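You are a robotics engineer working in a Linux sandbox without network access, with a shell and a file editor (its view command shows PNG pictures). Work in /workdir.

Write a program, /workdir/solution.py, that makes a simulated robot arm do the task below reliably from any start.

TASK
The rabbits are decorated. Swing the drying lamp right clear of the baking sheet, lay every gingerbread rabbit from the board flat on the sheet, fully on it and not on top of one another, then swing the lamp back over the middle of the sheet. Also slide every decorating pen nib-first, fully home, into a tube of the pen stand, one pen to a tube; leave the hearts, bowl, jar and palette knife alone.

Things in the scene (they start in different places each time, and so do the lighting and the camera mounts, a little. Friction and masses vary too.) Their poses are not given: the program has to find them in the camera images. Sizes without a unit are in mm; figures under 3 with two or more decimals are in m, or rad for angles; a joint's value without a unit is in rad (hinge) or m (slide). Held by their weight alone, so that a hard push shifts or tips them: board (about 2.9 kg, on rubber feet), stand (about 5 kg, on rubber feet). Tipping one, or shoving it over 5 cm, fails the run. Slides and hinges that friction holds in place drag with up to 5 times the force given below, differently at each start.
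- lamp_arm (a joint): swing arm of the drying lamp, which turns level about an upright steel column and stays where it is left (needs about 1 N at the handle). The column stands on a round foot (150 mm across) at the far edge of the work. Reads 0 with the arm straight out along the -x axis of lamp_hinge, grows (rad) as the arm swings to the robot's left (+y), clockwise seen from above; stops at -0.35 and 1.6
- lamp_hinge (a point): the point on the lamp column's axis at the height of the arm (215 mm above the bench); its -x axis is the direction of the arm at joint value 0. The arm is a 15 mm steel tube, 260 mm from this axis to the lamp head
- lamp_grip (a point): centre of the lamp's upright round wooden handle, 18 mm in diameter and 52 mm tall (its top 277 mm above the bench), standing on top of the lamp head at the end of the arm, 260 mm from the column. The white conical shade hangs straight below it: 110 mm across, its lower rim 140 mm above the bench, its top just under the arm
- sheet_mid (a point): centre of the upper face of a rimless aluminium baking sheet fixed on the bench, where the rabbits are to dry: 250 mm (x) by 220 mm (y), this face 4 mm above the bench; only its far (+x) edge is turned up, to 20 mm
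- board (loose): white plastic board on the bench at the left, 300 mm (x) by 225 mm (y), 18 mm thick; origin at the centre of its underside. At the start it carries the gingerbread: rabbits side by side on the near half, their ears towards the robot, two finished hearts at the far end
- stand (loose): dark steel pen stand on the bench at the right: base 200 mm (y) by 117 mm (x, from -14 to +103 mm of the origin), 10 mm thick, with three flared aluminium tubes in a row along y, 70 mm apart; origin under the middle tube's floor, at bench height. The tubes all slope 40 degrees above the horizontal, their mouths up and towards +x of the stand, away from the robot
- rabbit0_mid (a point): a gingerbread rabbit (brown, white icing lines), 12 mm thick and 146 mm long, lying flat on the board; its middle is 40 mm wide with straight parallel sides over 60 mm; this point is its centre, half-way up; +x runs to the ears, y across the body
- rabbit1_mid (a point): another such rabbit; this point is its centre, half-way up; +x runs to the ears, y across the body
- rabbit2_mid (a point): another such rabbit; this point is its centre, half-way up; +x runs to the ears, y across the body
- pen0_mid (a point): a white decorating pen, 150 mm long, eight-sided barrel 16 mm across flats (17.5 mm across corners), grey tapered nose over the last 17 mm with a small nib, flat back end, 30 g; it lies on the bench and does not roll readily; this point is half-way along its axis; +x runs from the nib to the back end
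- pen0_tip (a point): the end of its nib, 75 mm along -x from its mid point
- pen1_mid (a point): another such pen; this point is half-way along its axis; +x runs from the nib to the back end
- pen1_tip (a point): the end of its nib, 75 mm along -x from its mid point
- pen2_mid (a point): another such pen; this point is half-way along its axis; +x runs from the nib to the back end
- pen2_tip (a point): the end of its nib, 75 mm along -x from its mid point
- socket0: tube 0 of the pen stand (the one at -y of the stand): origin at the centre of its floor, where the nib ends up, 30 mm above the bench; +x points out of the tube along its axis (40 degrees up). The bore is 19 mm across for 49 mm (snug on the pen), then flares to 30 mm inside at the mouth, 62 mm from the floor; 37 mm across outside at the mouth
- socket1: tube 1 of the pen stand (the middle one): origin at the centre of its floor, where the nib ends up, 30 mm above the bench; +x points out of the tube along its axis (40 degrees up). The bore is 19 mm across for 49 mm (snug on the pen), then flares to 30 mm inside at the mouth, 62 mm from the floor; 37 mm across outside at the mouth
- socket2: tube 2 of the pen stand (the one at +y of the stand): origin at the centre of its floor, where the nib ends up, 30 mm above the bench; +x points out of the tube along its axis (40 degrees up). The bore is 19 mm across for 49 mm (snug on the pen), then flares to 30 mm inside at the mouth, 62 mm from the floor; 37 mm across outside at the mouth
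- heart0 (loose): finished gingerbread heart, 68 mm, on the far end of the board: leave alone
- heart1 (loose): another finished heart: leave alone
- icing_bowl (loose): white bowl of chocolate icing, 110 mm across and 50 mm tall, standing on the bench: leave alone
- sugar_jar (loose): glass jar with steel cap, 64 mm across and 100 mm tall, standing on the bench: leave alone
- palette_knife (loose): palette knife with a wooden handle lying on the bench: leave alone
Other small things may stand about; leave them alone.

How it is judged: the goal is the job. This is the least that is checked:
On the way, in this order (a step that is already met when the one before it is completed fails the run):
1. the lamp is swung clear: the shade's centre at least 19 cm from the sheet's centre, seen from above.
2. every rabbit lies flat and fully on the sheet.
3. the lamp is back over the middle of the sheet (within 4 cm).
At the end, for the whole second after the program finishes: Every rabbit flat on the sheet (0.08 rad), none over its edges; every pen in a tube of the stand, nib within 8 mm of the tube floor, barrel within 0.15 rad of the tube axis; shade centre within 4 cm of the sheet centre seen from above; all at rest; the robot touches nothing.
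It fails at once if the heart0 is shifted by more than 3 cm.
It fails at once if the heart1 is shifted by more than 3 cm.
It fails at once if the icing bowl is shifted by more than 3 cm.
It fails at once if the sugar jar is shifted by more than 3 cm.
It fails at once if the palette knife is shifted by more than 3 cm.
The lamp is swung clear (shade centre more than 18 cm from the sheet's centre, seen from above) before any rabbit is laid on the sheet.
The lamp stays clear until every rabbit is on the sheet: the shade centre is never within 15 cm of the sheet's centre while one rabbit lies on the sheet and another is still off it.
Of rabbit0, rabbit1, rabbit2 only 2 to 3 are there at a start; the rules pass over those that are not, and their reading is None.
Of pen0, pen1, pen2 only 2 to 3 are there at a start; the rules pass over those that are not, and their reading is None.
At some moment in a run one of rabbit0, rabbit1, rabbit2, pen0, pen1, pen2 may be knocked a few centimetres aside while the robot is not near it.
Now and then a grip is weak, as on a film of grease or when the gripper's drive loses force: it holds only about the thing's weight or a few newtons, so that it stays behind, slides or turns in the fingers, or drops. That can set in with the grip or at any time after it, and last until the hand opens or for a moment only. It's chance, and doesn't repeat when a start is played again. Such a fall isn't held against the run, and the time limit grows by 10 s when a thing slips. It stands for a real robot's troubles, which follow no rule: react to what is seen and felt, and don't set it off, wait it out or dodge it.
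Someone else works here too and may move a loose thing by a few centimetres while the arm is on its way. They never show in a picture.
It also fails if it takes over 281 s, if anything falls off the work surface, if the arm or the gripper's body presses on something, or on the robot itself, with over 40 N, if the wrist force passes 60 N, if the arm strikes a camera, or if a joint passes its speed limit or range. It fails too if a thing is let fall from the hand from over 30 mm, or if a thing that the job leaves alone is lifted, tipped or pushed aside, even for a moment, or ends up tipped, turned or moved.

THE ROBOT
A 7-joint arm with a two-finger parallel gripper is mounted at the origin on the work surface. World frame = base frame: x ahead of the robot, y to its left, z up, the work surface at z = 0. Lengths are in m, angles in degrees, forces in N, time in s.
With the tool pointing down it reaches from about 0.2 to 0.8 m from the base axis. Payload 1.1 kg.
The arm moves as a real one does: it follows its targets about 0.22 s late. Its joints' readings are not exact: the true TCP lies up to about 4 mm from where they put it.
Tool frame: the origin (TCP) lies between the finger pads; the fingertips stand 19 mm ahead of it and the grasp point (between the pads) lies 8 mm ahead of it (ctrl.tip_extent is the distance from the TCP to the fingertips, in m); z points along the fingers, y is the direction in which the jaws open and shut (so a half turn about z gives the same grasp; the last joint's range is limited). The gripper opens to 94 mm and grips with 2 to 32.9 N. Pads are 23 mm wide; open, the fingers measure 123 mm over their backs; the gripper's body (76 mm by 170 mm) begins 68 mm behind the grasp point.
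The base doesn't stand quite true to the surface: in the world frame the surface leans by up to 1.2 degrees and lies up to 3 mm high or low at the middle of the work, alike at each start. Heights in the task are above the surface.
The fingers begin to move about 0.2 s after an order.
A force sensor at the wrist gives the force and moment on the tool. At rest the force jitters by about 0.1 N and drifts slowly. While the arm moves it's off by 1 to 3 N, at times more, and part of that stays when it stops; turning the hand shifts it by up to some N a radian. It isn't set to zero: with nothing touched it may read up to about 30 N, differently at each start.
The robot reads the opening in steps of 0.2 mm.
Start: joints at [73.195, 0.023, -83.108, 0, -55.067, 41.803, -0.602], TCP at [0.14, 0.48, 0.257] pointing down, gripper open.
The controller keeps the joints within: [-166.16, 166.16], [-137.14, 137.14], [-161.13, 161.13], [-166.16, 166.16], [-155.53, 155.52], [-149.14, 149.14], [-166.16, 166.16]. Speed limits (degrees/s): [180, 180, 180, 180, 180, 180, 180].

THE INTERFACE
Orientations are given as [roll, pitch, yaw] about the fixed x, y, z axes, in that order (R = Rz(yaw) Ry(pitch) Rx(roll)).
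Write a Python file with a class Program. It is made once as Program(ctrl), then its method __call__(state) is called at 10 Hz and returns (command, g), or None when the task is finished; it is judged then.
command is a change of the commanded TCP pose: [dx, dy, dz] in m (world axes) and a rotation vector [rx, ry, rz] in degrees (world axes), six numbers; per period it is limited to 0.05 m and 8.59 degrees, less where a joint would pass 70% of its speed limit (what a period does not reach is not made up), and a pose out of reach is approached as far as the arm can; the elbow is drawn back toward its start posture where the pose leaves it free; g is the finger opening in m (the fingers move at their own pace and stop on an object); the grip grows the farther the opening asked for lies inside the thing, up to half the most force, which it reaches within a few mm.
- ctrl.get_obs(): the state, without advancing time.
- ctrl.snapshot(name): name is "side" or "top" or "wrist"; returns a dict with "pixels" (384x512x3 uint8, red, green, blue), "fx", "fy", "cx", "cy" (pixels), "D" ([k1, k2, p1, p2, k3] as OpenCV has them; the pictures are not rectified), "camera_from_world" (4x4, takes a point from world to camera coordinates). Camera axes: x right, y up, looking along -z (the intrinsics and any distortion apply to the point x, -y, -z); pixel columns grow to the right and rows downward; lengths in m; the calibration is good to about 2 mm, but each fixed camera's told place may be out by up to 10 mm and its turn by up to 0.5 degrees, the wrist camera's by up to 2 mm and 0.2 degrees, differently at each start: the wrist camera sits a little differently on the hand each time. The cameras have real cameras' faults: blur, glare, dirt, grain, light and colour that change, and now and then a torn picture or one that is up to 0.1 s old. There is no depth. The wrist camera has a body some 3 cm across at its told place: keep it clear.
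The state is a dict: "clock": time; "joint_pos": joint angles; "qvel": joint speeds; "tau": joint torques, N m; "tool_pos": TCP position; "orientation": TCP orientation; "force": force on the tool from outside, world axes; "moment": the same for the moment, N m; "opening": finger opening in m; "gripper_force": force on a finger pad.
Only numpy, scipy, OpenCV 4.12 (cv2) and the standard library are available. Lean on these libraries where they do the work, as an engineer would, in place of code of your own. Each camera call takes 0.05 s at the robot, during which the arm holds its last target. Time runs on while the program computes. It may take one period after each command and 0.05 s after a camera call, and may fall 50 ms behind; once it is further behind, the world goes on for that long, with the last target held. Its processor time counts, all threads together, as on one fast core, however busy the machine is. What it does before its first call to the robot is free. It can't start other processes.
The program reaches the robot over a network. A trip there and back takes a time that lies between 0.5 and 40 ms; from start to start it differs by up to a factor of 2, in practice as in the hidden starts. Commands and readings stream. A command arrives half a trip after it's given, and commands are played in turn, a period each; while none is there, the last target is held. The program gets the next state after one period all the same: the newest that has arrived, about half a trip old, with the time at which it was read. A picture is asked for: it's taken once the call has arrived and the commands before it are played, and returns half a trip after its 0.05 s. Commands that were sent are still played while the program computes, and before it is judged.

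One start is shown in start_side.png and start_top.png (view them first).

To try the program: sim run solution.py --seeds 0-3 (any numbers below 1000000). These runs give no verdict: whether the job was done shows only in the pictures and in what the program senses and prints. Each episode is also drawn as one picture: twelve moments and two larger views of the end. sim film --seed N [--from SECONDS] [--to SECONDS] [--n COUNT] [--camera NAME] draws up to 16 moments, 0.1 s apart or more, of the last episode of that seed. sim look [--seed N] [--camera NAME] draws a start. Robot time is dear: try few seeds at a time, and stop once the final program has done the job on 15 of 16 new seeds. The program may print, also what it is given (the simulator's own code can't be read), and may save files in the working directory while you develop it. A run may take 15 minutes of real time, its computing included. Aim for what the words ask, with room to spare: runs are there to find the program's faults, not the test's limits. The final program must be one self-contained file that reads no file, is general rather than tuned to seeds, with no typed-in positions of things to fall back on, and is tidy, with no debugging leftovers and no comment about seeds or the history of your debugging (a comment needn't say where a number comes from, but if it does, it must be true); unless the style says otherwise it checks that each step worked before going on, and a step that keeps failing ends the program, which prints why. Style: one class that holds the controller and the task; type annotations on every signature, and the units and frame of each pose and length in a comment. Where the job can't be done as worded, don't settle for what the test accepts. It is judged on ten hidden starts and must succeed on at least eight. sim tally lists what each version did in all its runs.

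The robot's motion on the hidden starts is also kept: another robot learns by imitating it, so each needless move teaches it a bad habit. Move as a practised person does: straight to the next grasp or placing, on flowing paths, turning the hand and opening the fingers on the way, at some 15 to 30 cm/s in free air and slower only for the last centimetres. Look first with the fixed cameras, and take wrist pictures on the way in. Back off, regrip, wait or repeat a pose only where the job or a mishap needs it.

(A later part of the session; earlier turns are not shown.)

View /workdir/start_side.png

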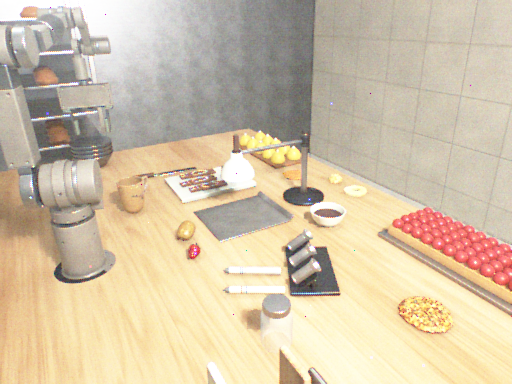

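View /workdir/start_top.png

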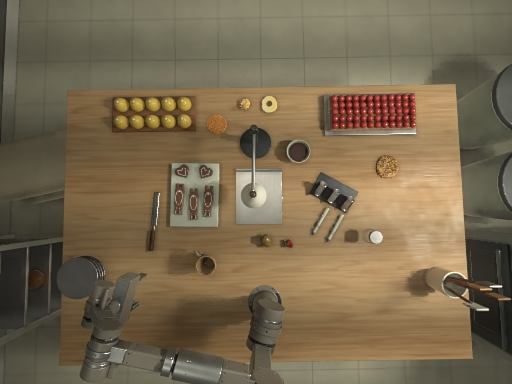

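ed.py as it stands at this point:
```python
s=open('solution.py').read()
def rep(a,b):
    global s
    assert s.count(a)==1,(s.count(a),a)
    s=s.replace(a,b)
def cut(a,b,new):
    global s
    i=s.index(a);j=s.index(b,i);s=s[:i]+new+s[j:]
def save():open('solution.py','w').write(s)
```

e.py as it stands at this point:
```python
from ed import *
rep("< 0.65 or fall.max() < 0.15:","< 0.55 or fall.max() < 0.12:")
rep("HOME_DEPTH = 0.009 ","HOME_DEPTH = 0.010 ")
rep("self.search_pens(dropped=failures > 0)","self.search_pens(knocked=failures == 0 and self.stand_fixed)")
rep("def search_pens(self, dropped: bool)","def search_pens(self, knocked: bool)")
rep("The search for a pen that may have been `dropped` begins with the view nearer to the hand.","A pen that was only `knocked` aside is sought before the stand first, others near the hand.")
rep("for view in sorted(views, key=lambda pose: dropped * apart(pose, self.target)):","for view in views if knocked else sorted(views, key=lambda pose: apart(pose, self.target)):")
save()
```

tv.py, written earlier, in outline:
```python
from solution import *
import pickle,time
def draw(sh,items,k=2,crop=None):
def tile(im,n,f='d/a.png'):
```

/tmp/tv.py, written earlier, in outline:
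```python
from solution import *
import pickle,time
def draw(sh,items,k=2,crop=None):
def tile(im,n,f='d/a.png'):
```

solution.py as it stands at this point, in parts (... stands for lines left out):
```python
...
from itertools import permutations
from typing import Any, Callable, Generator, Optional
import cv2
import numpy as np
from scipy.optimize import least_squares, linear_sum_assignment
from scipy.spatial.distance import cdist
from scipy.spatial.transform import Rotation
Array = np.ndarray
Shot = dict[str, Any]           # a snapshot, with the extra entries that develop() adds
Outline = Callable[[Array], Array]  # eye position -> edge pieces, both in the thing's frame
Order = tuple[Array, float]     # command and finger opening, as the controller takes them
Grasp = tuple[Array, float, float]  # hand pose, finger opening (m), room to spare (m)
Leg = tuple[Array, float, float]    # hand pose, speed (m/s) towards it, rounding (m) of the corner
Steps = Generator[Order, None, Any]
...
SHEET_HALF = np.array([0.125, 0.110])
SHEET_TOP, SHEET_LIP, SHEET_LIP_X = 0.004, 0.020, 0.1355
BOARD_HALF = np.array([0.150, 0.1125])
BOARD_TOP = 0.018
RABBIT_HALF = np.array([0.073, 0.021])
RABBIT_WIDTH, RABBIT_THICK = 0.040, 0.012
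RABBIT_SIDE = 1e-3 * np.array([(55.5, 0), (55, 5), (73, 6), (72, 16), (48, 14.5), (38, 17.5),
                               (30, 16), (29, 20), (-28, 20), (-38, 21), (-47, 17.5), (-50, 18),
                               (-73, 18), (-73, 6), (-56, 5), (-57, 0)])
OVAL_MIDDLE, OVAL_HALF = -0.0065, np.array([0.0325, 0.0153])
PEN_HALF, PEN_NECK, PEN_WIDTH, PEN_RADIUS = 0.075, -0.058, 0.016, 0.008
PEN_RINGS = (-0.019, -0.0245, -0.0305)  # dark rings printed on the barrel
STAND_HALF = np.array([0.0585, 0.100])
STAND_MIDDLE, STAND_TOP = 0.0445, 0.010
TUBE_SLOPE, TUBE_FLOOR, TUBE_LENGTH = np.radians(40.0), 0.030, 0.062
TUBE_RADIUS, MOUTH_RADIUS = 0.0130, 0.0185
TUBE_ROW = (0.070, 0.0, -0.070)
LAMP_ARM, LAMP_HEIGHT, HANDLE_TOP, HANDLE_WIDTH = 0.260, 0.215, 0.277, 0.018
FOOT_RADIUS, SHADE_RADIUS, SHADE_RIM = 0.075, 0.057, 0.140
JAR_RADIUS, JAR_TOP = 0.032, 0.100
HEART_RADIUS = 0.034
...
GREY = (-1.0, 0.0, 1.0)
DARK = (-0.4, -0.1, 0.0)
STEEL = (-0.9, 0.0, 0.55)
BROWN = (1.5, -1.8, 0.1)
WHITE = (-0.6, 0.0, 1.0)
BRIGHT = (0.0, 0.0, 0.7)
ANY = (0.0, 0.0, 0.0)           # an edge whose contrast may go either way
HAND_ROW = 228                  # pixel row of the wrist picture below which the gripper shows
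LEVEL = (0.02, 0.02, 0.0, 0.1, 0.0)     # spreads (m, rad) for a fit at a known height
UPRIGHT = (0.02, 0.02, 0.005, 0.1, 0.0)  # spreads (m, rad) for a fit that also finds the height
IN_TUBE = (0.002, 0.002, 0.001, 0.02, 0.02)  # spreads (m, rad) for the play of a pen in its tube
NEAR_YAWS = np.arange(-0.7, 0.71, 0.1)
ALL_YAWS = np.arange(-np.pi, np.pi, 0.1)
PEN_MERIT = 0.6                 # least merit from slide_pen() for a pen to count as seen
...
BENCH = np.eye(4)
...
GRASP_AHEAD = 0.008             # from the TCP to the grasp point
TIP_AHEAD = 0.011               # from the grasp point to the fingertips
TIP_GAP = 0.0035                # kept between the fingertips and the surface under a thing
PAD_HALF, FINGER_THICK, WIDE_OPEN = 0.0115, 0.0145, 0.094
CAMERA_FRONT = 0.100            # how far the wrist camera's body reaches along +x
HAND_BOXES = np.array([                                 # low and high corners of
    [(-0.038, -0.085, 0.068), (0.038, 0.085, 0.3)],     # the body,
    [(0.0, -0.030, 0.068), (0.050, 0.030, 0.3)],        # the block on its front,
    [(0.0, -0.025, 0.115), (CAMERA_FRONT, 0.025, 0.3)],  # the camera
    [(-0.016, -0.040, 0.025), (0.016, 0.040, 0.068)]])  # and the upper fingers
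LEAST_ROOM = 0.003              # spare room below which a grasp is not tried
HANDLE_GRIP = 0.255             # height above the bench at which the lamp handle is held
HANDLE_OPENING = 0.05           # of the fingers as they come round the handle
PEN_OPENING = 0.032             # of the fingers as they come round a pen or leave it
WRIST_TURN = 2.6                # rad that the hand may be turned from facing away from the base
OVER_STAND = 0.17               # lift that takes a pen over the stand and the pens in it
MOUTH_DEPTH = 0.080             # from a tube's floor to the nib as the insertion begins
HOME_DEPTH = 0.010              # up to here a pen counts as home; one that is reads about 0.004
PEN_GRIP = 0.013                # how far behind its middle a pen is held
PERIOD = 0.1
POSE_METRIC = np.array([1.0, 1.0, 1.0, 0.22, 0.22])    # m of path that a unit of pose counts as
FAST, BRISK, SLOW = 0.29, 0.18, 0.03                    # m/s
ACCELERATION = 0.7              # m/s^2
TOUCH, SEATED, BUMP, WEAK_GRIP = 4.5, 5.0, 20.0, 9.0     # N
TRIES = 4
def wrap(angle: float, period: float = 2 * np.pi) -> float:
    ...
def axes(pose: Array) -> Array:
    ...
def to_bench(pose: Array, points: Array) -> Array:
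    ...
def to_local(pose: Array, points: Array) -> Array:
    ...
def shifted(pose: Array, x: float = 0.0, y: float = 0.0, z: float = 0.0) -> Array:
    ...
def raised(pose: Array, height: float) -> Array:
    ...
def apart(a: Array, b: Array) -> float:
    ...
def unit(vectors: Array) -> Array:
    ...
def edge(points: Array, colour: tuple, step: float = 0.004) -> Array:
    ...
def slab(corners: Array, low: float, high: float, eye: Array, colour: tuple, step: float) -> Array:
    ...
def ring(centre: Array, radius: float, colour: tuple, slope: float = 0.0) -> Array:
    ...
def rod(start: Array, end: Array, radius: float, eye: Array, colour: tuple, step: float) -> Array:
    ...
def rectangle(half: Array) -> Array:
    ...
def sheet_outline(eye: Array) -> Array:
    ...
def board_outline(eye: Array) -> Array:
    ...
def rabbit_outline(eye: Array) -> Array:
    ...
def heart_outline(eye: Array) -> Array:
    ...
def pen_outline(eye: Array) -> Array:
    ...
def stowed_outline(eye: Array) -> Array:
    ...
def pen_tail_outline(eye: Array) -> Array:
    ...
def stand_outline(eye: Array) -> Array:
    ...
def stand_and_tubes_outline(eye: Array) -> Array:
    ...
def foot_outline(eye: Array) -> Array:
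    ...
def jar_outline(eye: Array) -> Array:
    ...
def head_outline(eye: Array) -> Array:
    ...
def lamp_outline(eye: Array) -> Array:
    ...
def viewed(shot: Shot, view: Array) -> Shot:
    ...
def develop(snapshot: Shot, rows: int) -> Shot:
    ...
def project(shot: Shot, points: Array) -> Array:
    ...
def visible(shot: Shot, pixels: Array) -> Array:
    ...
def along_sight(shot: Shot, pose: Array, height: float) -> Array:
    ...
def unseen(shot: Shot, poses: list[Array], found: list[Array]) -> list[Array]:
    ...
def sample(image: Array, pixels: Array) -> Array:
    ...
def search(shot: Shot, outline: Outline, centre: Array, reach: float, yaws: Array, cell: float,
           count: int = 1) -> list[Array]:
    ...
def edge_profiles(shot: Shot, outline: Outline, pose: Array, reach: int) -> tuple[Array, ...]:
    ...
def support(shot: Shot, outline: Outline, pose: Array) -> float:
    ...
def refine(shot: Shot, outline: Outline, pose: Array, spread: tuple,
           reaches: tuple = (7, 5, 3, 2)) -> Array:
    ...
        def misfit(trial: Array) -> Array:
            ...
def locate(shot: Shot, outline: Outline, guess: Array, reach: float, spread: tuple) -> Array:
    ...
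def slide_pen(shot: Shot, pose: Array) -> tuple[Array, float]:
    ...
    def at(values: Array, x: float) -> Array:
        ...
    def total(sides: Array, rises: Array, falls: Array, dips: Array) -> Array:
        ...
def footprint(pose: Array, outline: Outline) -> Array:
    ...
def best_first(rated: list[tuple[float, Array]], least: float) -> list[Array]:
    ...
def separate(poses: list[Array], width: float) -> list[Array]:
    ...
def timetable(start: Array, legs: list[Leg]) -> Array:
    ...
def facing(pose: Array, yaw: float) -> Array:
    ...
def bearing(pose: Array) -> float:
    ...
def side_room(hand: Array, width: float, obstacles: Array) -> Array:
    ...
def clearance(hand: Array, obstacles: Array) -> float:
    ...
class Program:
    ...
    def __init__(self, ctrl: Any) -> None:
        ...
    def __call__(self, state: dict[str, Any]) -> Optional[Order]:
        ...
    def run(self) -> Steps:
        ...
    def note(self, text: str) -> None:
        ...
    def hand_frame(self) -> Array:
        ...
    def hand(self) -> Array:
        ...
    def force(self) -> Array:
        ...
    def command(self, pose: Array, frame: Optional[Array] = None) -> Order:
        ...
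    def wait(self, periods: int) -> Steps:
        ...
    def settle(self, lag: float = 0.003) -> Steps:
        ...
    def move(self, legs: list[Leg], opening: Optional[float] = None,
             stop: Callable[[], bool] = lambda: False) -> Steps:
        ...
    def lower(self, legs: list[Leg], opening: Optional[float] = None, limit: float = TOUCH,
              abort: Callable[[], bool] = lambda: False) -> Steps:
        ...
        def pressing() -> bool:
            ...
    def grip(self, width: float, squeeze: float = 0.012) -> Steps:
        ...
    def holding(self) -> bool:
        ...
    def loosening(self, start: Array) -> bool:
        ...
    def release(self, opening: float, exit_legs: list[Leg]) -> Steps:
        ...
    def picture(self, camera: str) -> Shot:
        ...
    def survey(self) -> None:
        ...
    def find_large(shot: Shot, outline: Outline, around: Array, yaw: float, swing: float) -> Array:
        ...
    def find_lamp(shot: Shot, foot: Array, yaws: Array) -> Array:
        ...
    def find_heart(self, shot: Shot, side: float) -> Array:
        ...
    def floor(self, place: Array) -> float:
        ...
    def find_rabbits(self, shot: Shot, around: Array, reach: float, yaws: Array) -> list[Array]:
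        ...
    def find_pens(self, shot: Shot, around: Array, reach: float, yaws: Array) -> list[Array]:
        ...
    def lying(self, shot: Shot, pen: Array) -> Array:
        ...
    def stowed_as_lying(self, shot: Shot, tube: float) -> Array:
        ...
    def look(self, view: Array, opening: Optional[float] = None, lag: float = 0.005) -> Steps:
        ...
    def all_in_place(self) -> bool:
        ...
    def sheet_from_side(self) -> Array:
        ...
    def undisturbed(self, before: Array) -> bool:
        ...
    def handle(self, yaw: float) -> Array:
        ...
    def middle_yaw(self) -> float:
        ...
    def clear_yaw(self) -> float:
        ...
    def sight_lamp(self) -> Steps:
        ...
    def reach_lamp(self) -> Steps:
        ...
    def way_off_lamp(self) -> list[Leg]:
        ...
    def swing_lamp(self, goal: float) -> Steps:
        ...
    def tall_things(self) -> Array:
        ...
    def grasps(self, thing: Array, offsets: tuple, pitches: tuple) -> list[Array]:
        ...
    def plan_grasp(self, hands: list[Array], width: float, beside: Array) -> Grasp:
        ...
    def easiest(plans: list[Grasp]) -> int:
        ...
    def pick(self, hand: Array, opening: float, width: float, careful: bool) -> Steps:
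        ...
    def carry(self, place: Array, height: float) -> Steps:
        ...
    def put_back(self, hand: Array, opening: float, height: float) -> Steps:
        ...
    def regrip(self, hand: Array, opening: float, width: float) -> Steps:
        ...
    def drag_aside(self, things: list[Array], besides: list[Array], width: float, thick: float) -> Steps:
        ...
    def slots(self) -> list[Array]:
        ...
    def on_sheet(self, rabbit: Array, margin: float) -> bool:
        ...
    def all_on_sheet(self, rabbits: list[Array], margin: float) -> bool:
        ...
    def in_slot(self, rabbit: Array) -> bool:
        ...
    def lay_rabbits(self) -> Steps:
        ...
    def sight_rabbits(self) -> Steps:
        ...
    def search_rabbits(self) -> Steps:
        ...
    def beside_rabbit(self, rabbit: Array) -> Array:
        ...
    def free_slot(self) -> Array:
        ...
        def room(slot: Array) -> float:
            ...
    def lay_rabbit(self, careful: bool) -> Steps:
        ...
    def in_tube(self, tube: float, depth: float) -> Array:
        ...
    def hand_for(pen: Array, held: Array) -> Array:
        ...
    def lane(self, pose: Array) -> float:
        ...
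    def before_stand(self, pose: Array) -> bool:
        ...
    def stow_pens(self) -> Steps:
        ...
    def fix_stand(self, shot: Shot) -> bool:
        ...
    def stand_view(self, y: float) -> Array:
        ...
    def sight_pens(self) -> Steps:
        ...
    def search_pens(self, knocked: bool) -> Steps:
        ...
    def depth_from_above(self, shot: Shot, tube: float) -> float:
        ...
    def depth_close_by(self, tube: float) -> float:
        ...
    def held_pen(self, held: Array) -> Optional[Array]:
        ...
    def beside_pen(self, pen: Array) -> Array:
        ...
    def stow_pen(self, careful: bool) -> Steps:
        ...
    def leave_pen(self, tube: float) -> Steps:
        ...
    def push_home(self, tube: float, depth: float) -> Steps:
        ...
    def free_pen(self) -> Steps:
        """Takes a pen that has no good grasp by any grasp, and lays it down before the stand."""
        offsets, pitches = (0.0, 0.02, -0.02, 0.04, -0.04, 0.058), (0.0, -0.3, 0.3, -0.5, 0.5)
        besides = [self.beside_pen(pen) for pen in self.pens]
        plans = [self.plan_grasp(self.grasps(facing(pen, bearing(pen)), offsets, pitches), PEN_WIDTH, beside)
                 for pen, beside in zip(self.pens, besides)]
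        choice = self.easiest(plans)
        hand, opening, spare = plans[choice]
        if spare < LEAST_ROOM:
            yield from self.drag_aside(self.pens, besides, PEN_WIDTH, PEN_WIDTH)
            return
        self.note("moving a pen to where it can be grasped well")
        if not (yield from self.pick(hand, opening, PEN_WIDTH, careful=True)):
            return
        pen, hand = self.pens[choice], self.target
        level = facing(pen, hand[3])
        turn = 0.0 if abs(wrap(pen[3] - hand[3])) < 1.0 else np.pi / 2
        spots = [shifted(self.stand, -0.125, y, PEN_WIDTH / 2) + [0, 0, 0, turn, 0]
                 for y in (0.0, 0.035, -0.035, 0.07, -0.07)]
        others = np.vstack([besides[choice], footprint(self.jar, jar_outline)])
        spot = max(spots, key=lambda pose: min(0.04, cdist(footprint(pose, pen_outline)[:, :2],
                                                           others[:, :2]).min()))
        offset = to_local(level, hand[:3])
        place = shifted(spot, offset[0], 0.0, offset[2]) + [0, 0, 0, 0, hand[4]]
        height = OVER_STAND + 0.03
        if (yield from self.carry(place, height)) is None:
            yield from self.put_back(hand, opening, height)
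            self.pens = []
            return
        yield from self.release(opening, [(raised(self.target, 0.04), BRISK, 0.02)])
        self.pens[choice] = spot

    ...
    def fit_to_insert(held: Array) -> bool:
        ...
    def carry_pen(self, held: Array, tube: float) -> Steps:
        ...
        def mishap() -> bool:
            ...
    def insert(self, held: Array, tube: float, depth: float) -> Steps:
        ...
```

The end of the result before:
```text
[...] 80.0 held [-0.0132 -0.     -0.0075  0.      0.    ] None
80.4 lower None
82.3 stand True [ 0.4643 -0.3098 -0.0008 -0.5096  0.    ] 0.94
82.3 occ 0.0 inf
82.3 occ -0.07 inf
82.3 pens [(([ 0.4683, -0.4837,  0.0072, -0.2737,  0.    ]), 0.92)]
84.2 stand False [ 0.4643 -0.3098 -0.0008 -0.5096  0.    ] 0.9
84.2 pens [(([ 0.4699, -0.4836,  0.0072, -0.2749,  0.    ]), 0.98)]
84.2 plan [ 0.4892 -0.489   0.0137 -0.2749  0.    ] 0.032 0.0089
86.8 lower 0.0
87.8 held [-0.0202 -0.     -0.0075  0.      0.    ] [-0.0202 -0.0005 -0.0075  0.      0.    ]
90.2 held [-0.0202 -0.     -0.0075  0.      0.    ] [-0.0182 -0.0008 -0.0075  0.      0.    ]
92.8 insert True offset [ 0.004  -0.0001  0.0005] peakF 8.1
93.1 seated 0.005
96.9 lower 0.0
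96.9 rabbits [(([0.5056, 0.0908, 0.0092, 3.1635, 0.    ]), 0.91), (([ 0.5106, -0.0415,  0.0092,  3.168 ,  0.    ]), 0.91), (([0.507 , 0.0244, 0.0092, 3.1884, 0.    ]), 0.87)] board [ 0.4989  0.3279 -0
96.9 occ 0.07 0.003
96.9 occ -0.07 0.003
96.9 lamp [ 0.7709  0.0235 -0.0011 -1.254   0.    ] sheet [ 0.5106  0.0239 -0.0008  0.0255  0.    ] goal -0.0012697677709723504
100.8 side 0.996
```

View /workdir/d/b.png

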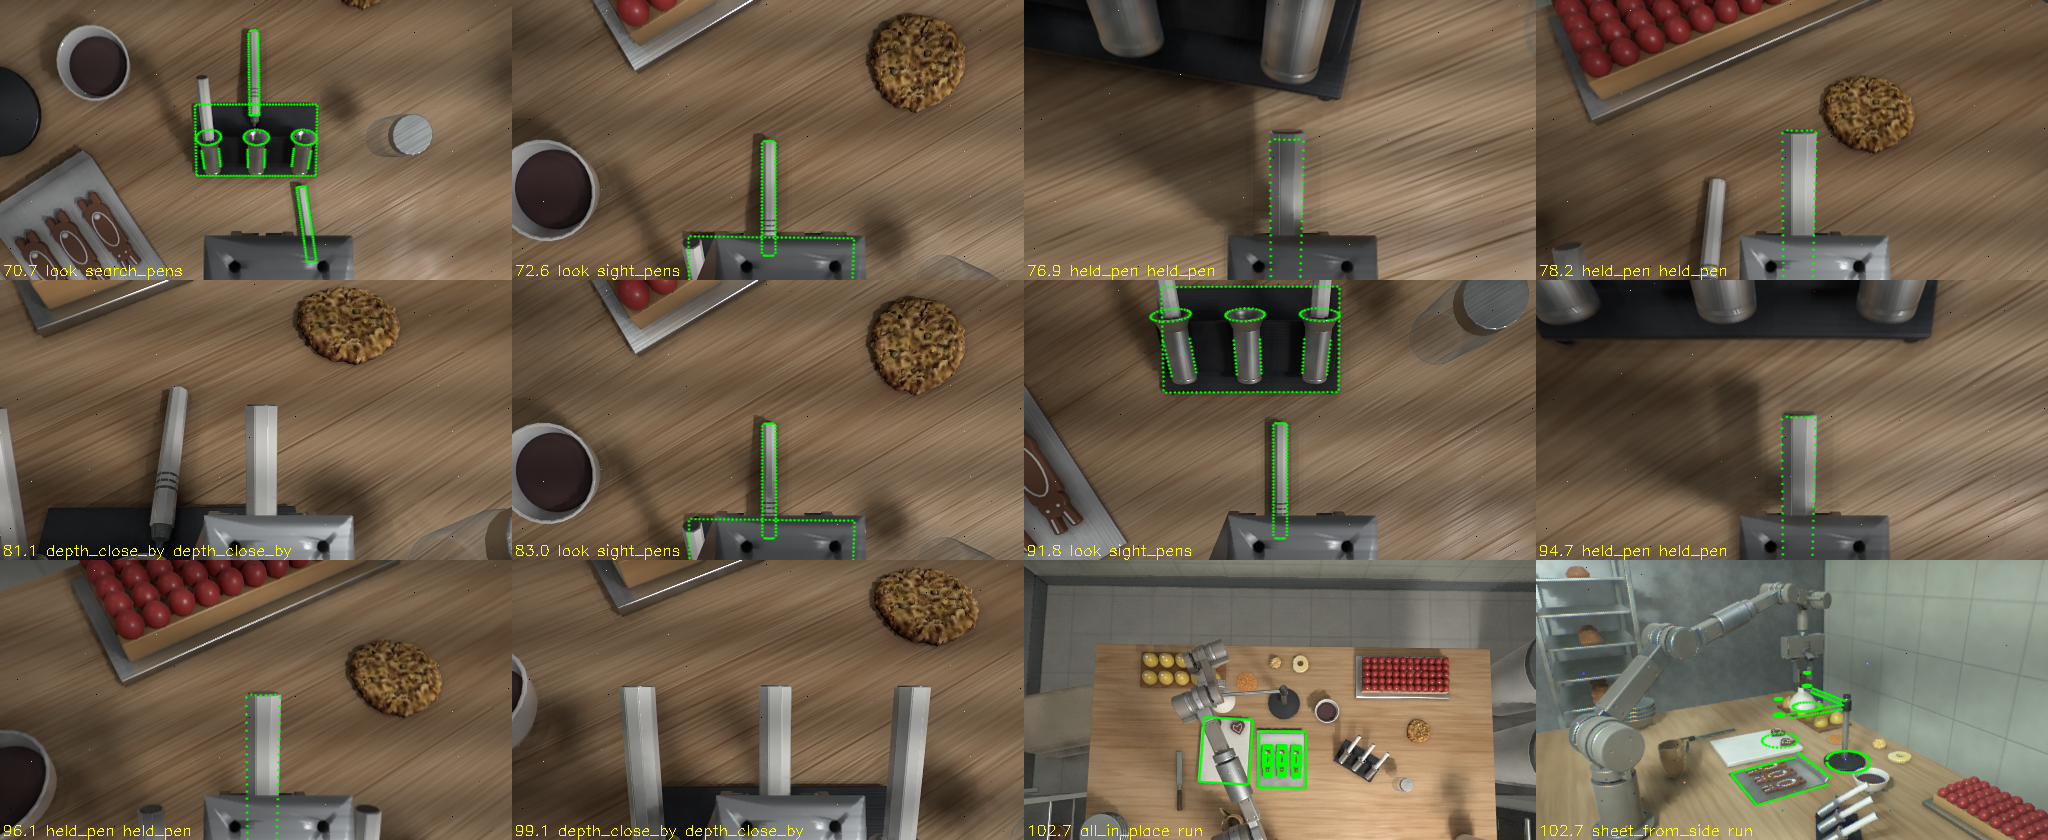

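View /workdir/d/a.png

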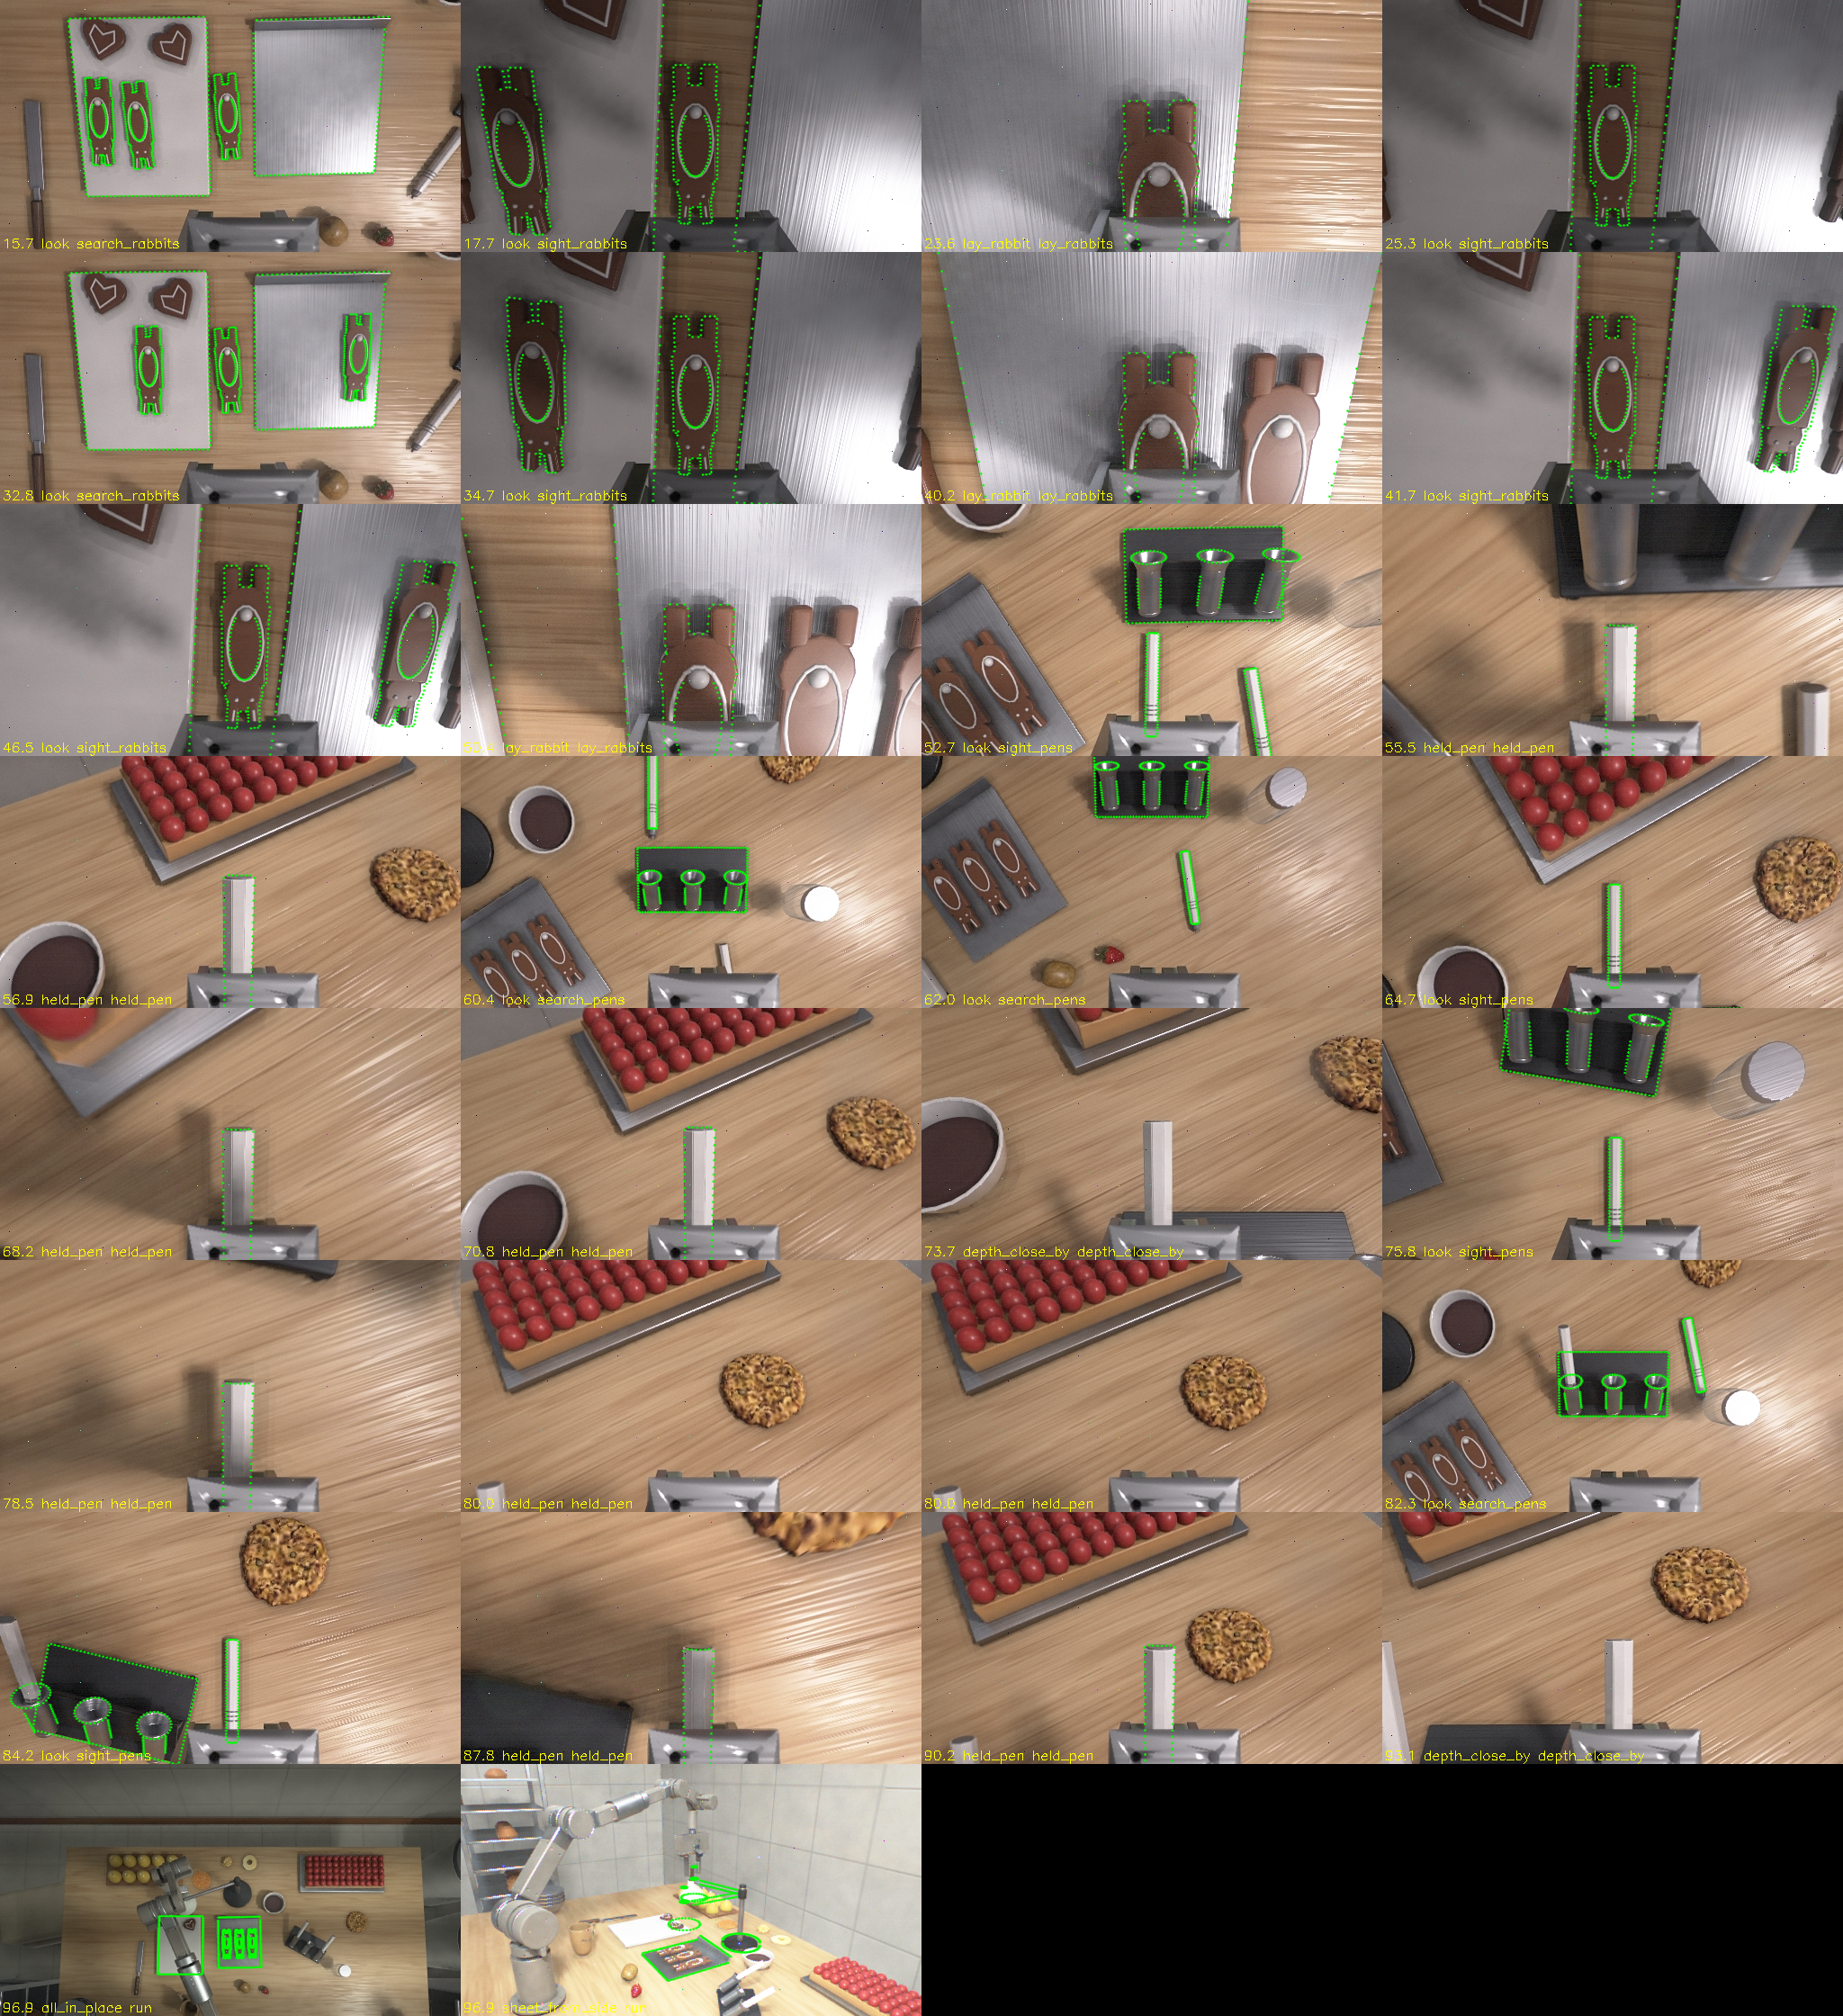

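```bash
cd /workdir && cat > e.py <<'E'
from ed import *
rep('''        level = facing(pen, hand[3])
''','')
rep("spots = [shifted(self.stand, -0.125, y, PEN_WIDTH / 2) + [0, 0, 0, turn, 0]","spots = [shifted(self.stand, -0.125, y, PEN_RADIUS) + [0, 0, 0, turn, 0]")
rep('''        offset = to_local(level, hand[:3])
        place = shifted(spot, offset[0], 0.0, offset[2]) + [0, 0, 0, 0, hand[4]]
        height = OVER_STAND''','''        along = to_local(facing(pen, hand[3]), hand[:3])[0]
        place = shifted(spot, along, 0.0, hand[2] - self.floor(pen) - PEN_RADIUS) + [0, 0, 0, 0, hand[4]]
        height = OVER_STAND''')
save()
E
python3 e.py; cat > sp.py <<'E'
from tv import *
import sys
L=pickle.load(open(sys.argv[1],'rb'))['log'];t=np.array([l['st']['clock'] for l in L]);H=np.array([l['hand'] for l in L]);v=np.linalg.norm(np.diff(H[:,:3],axis=0),axis=1)/np.diff(t)
im=np.full((900,1700,3),255,np.uint8)
def pl(x,y,c):cv2.polylines(im,[np.c_[x,y].astype(np.int32)],False,c,1,cv2.LINE_AA)
pl(t[1:]*25,300-v*800,(0,0,200));pl(t*25,300-np.array([l['st']['opening'] for l in L])*1000,(0,150,0));pl(t*25,300-H[:,2]*700,(200,0,0))
for s in range(0,68,5):cv2.putText(im,str(s),(s*25,320),0,.4,(0,0,0))
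pl(600-H[:,1]*900,1050-H[:,0]*900,(0,0,0));pl(1400-H[:,1]*550,850-H[:,2]*1100,(0,0,0))
cv2.imwrite('d/a.png',im);print((v<.01).sum()*.1,t[-1])
E
python3 sp.py d/r33660_23274.pkl
```

View /workdir/d/a.png

```text
11.5 64.375
```

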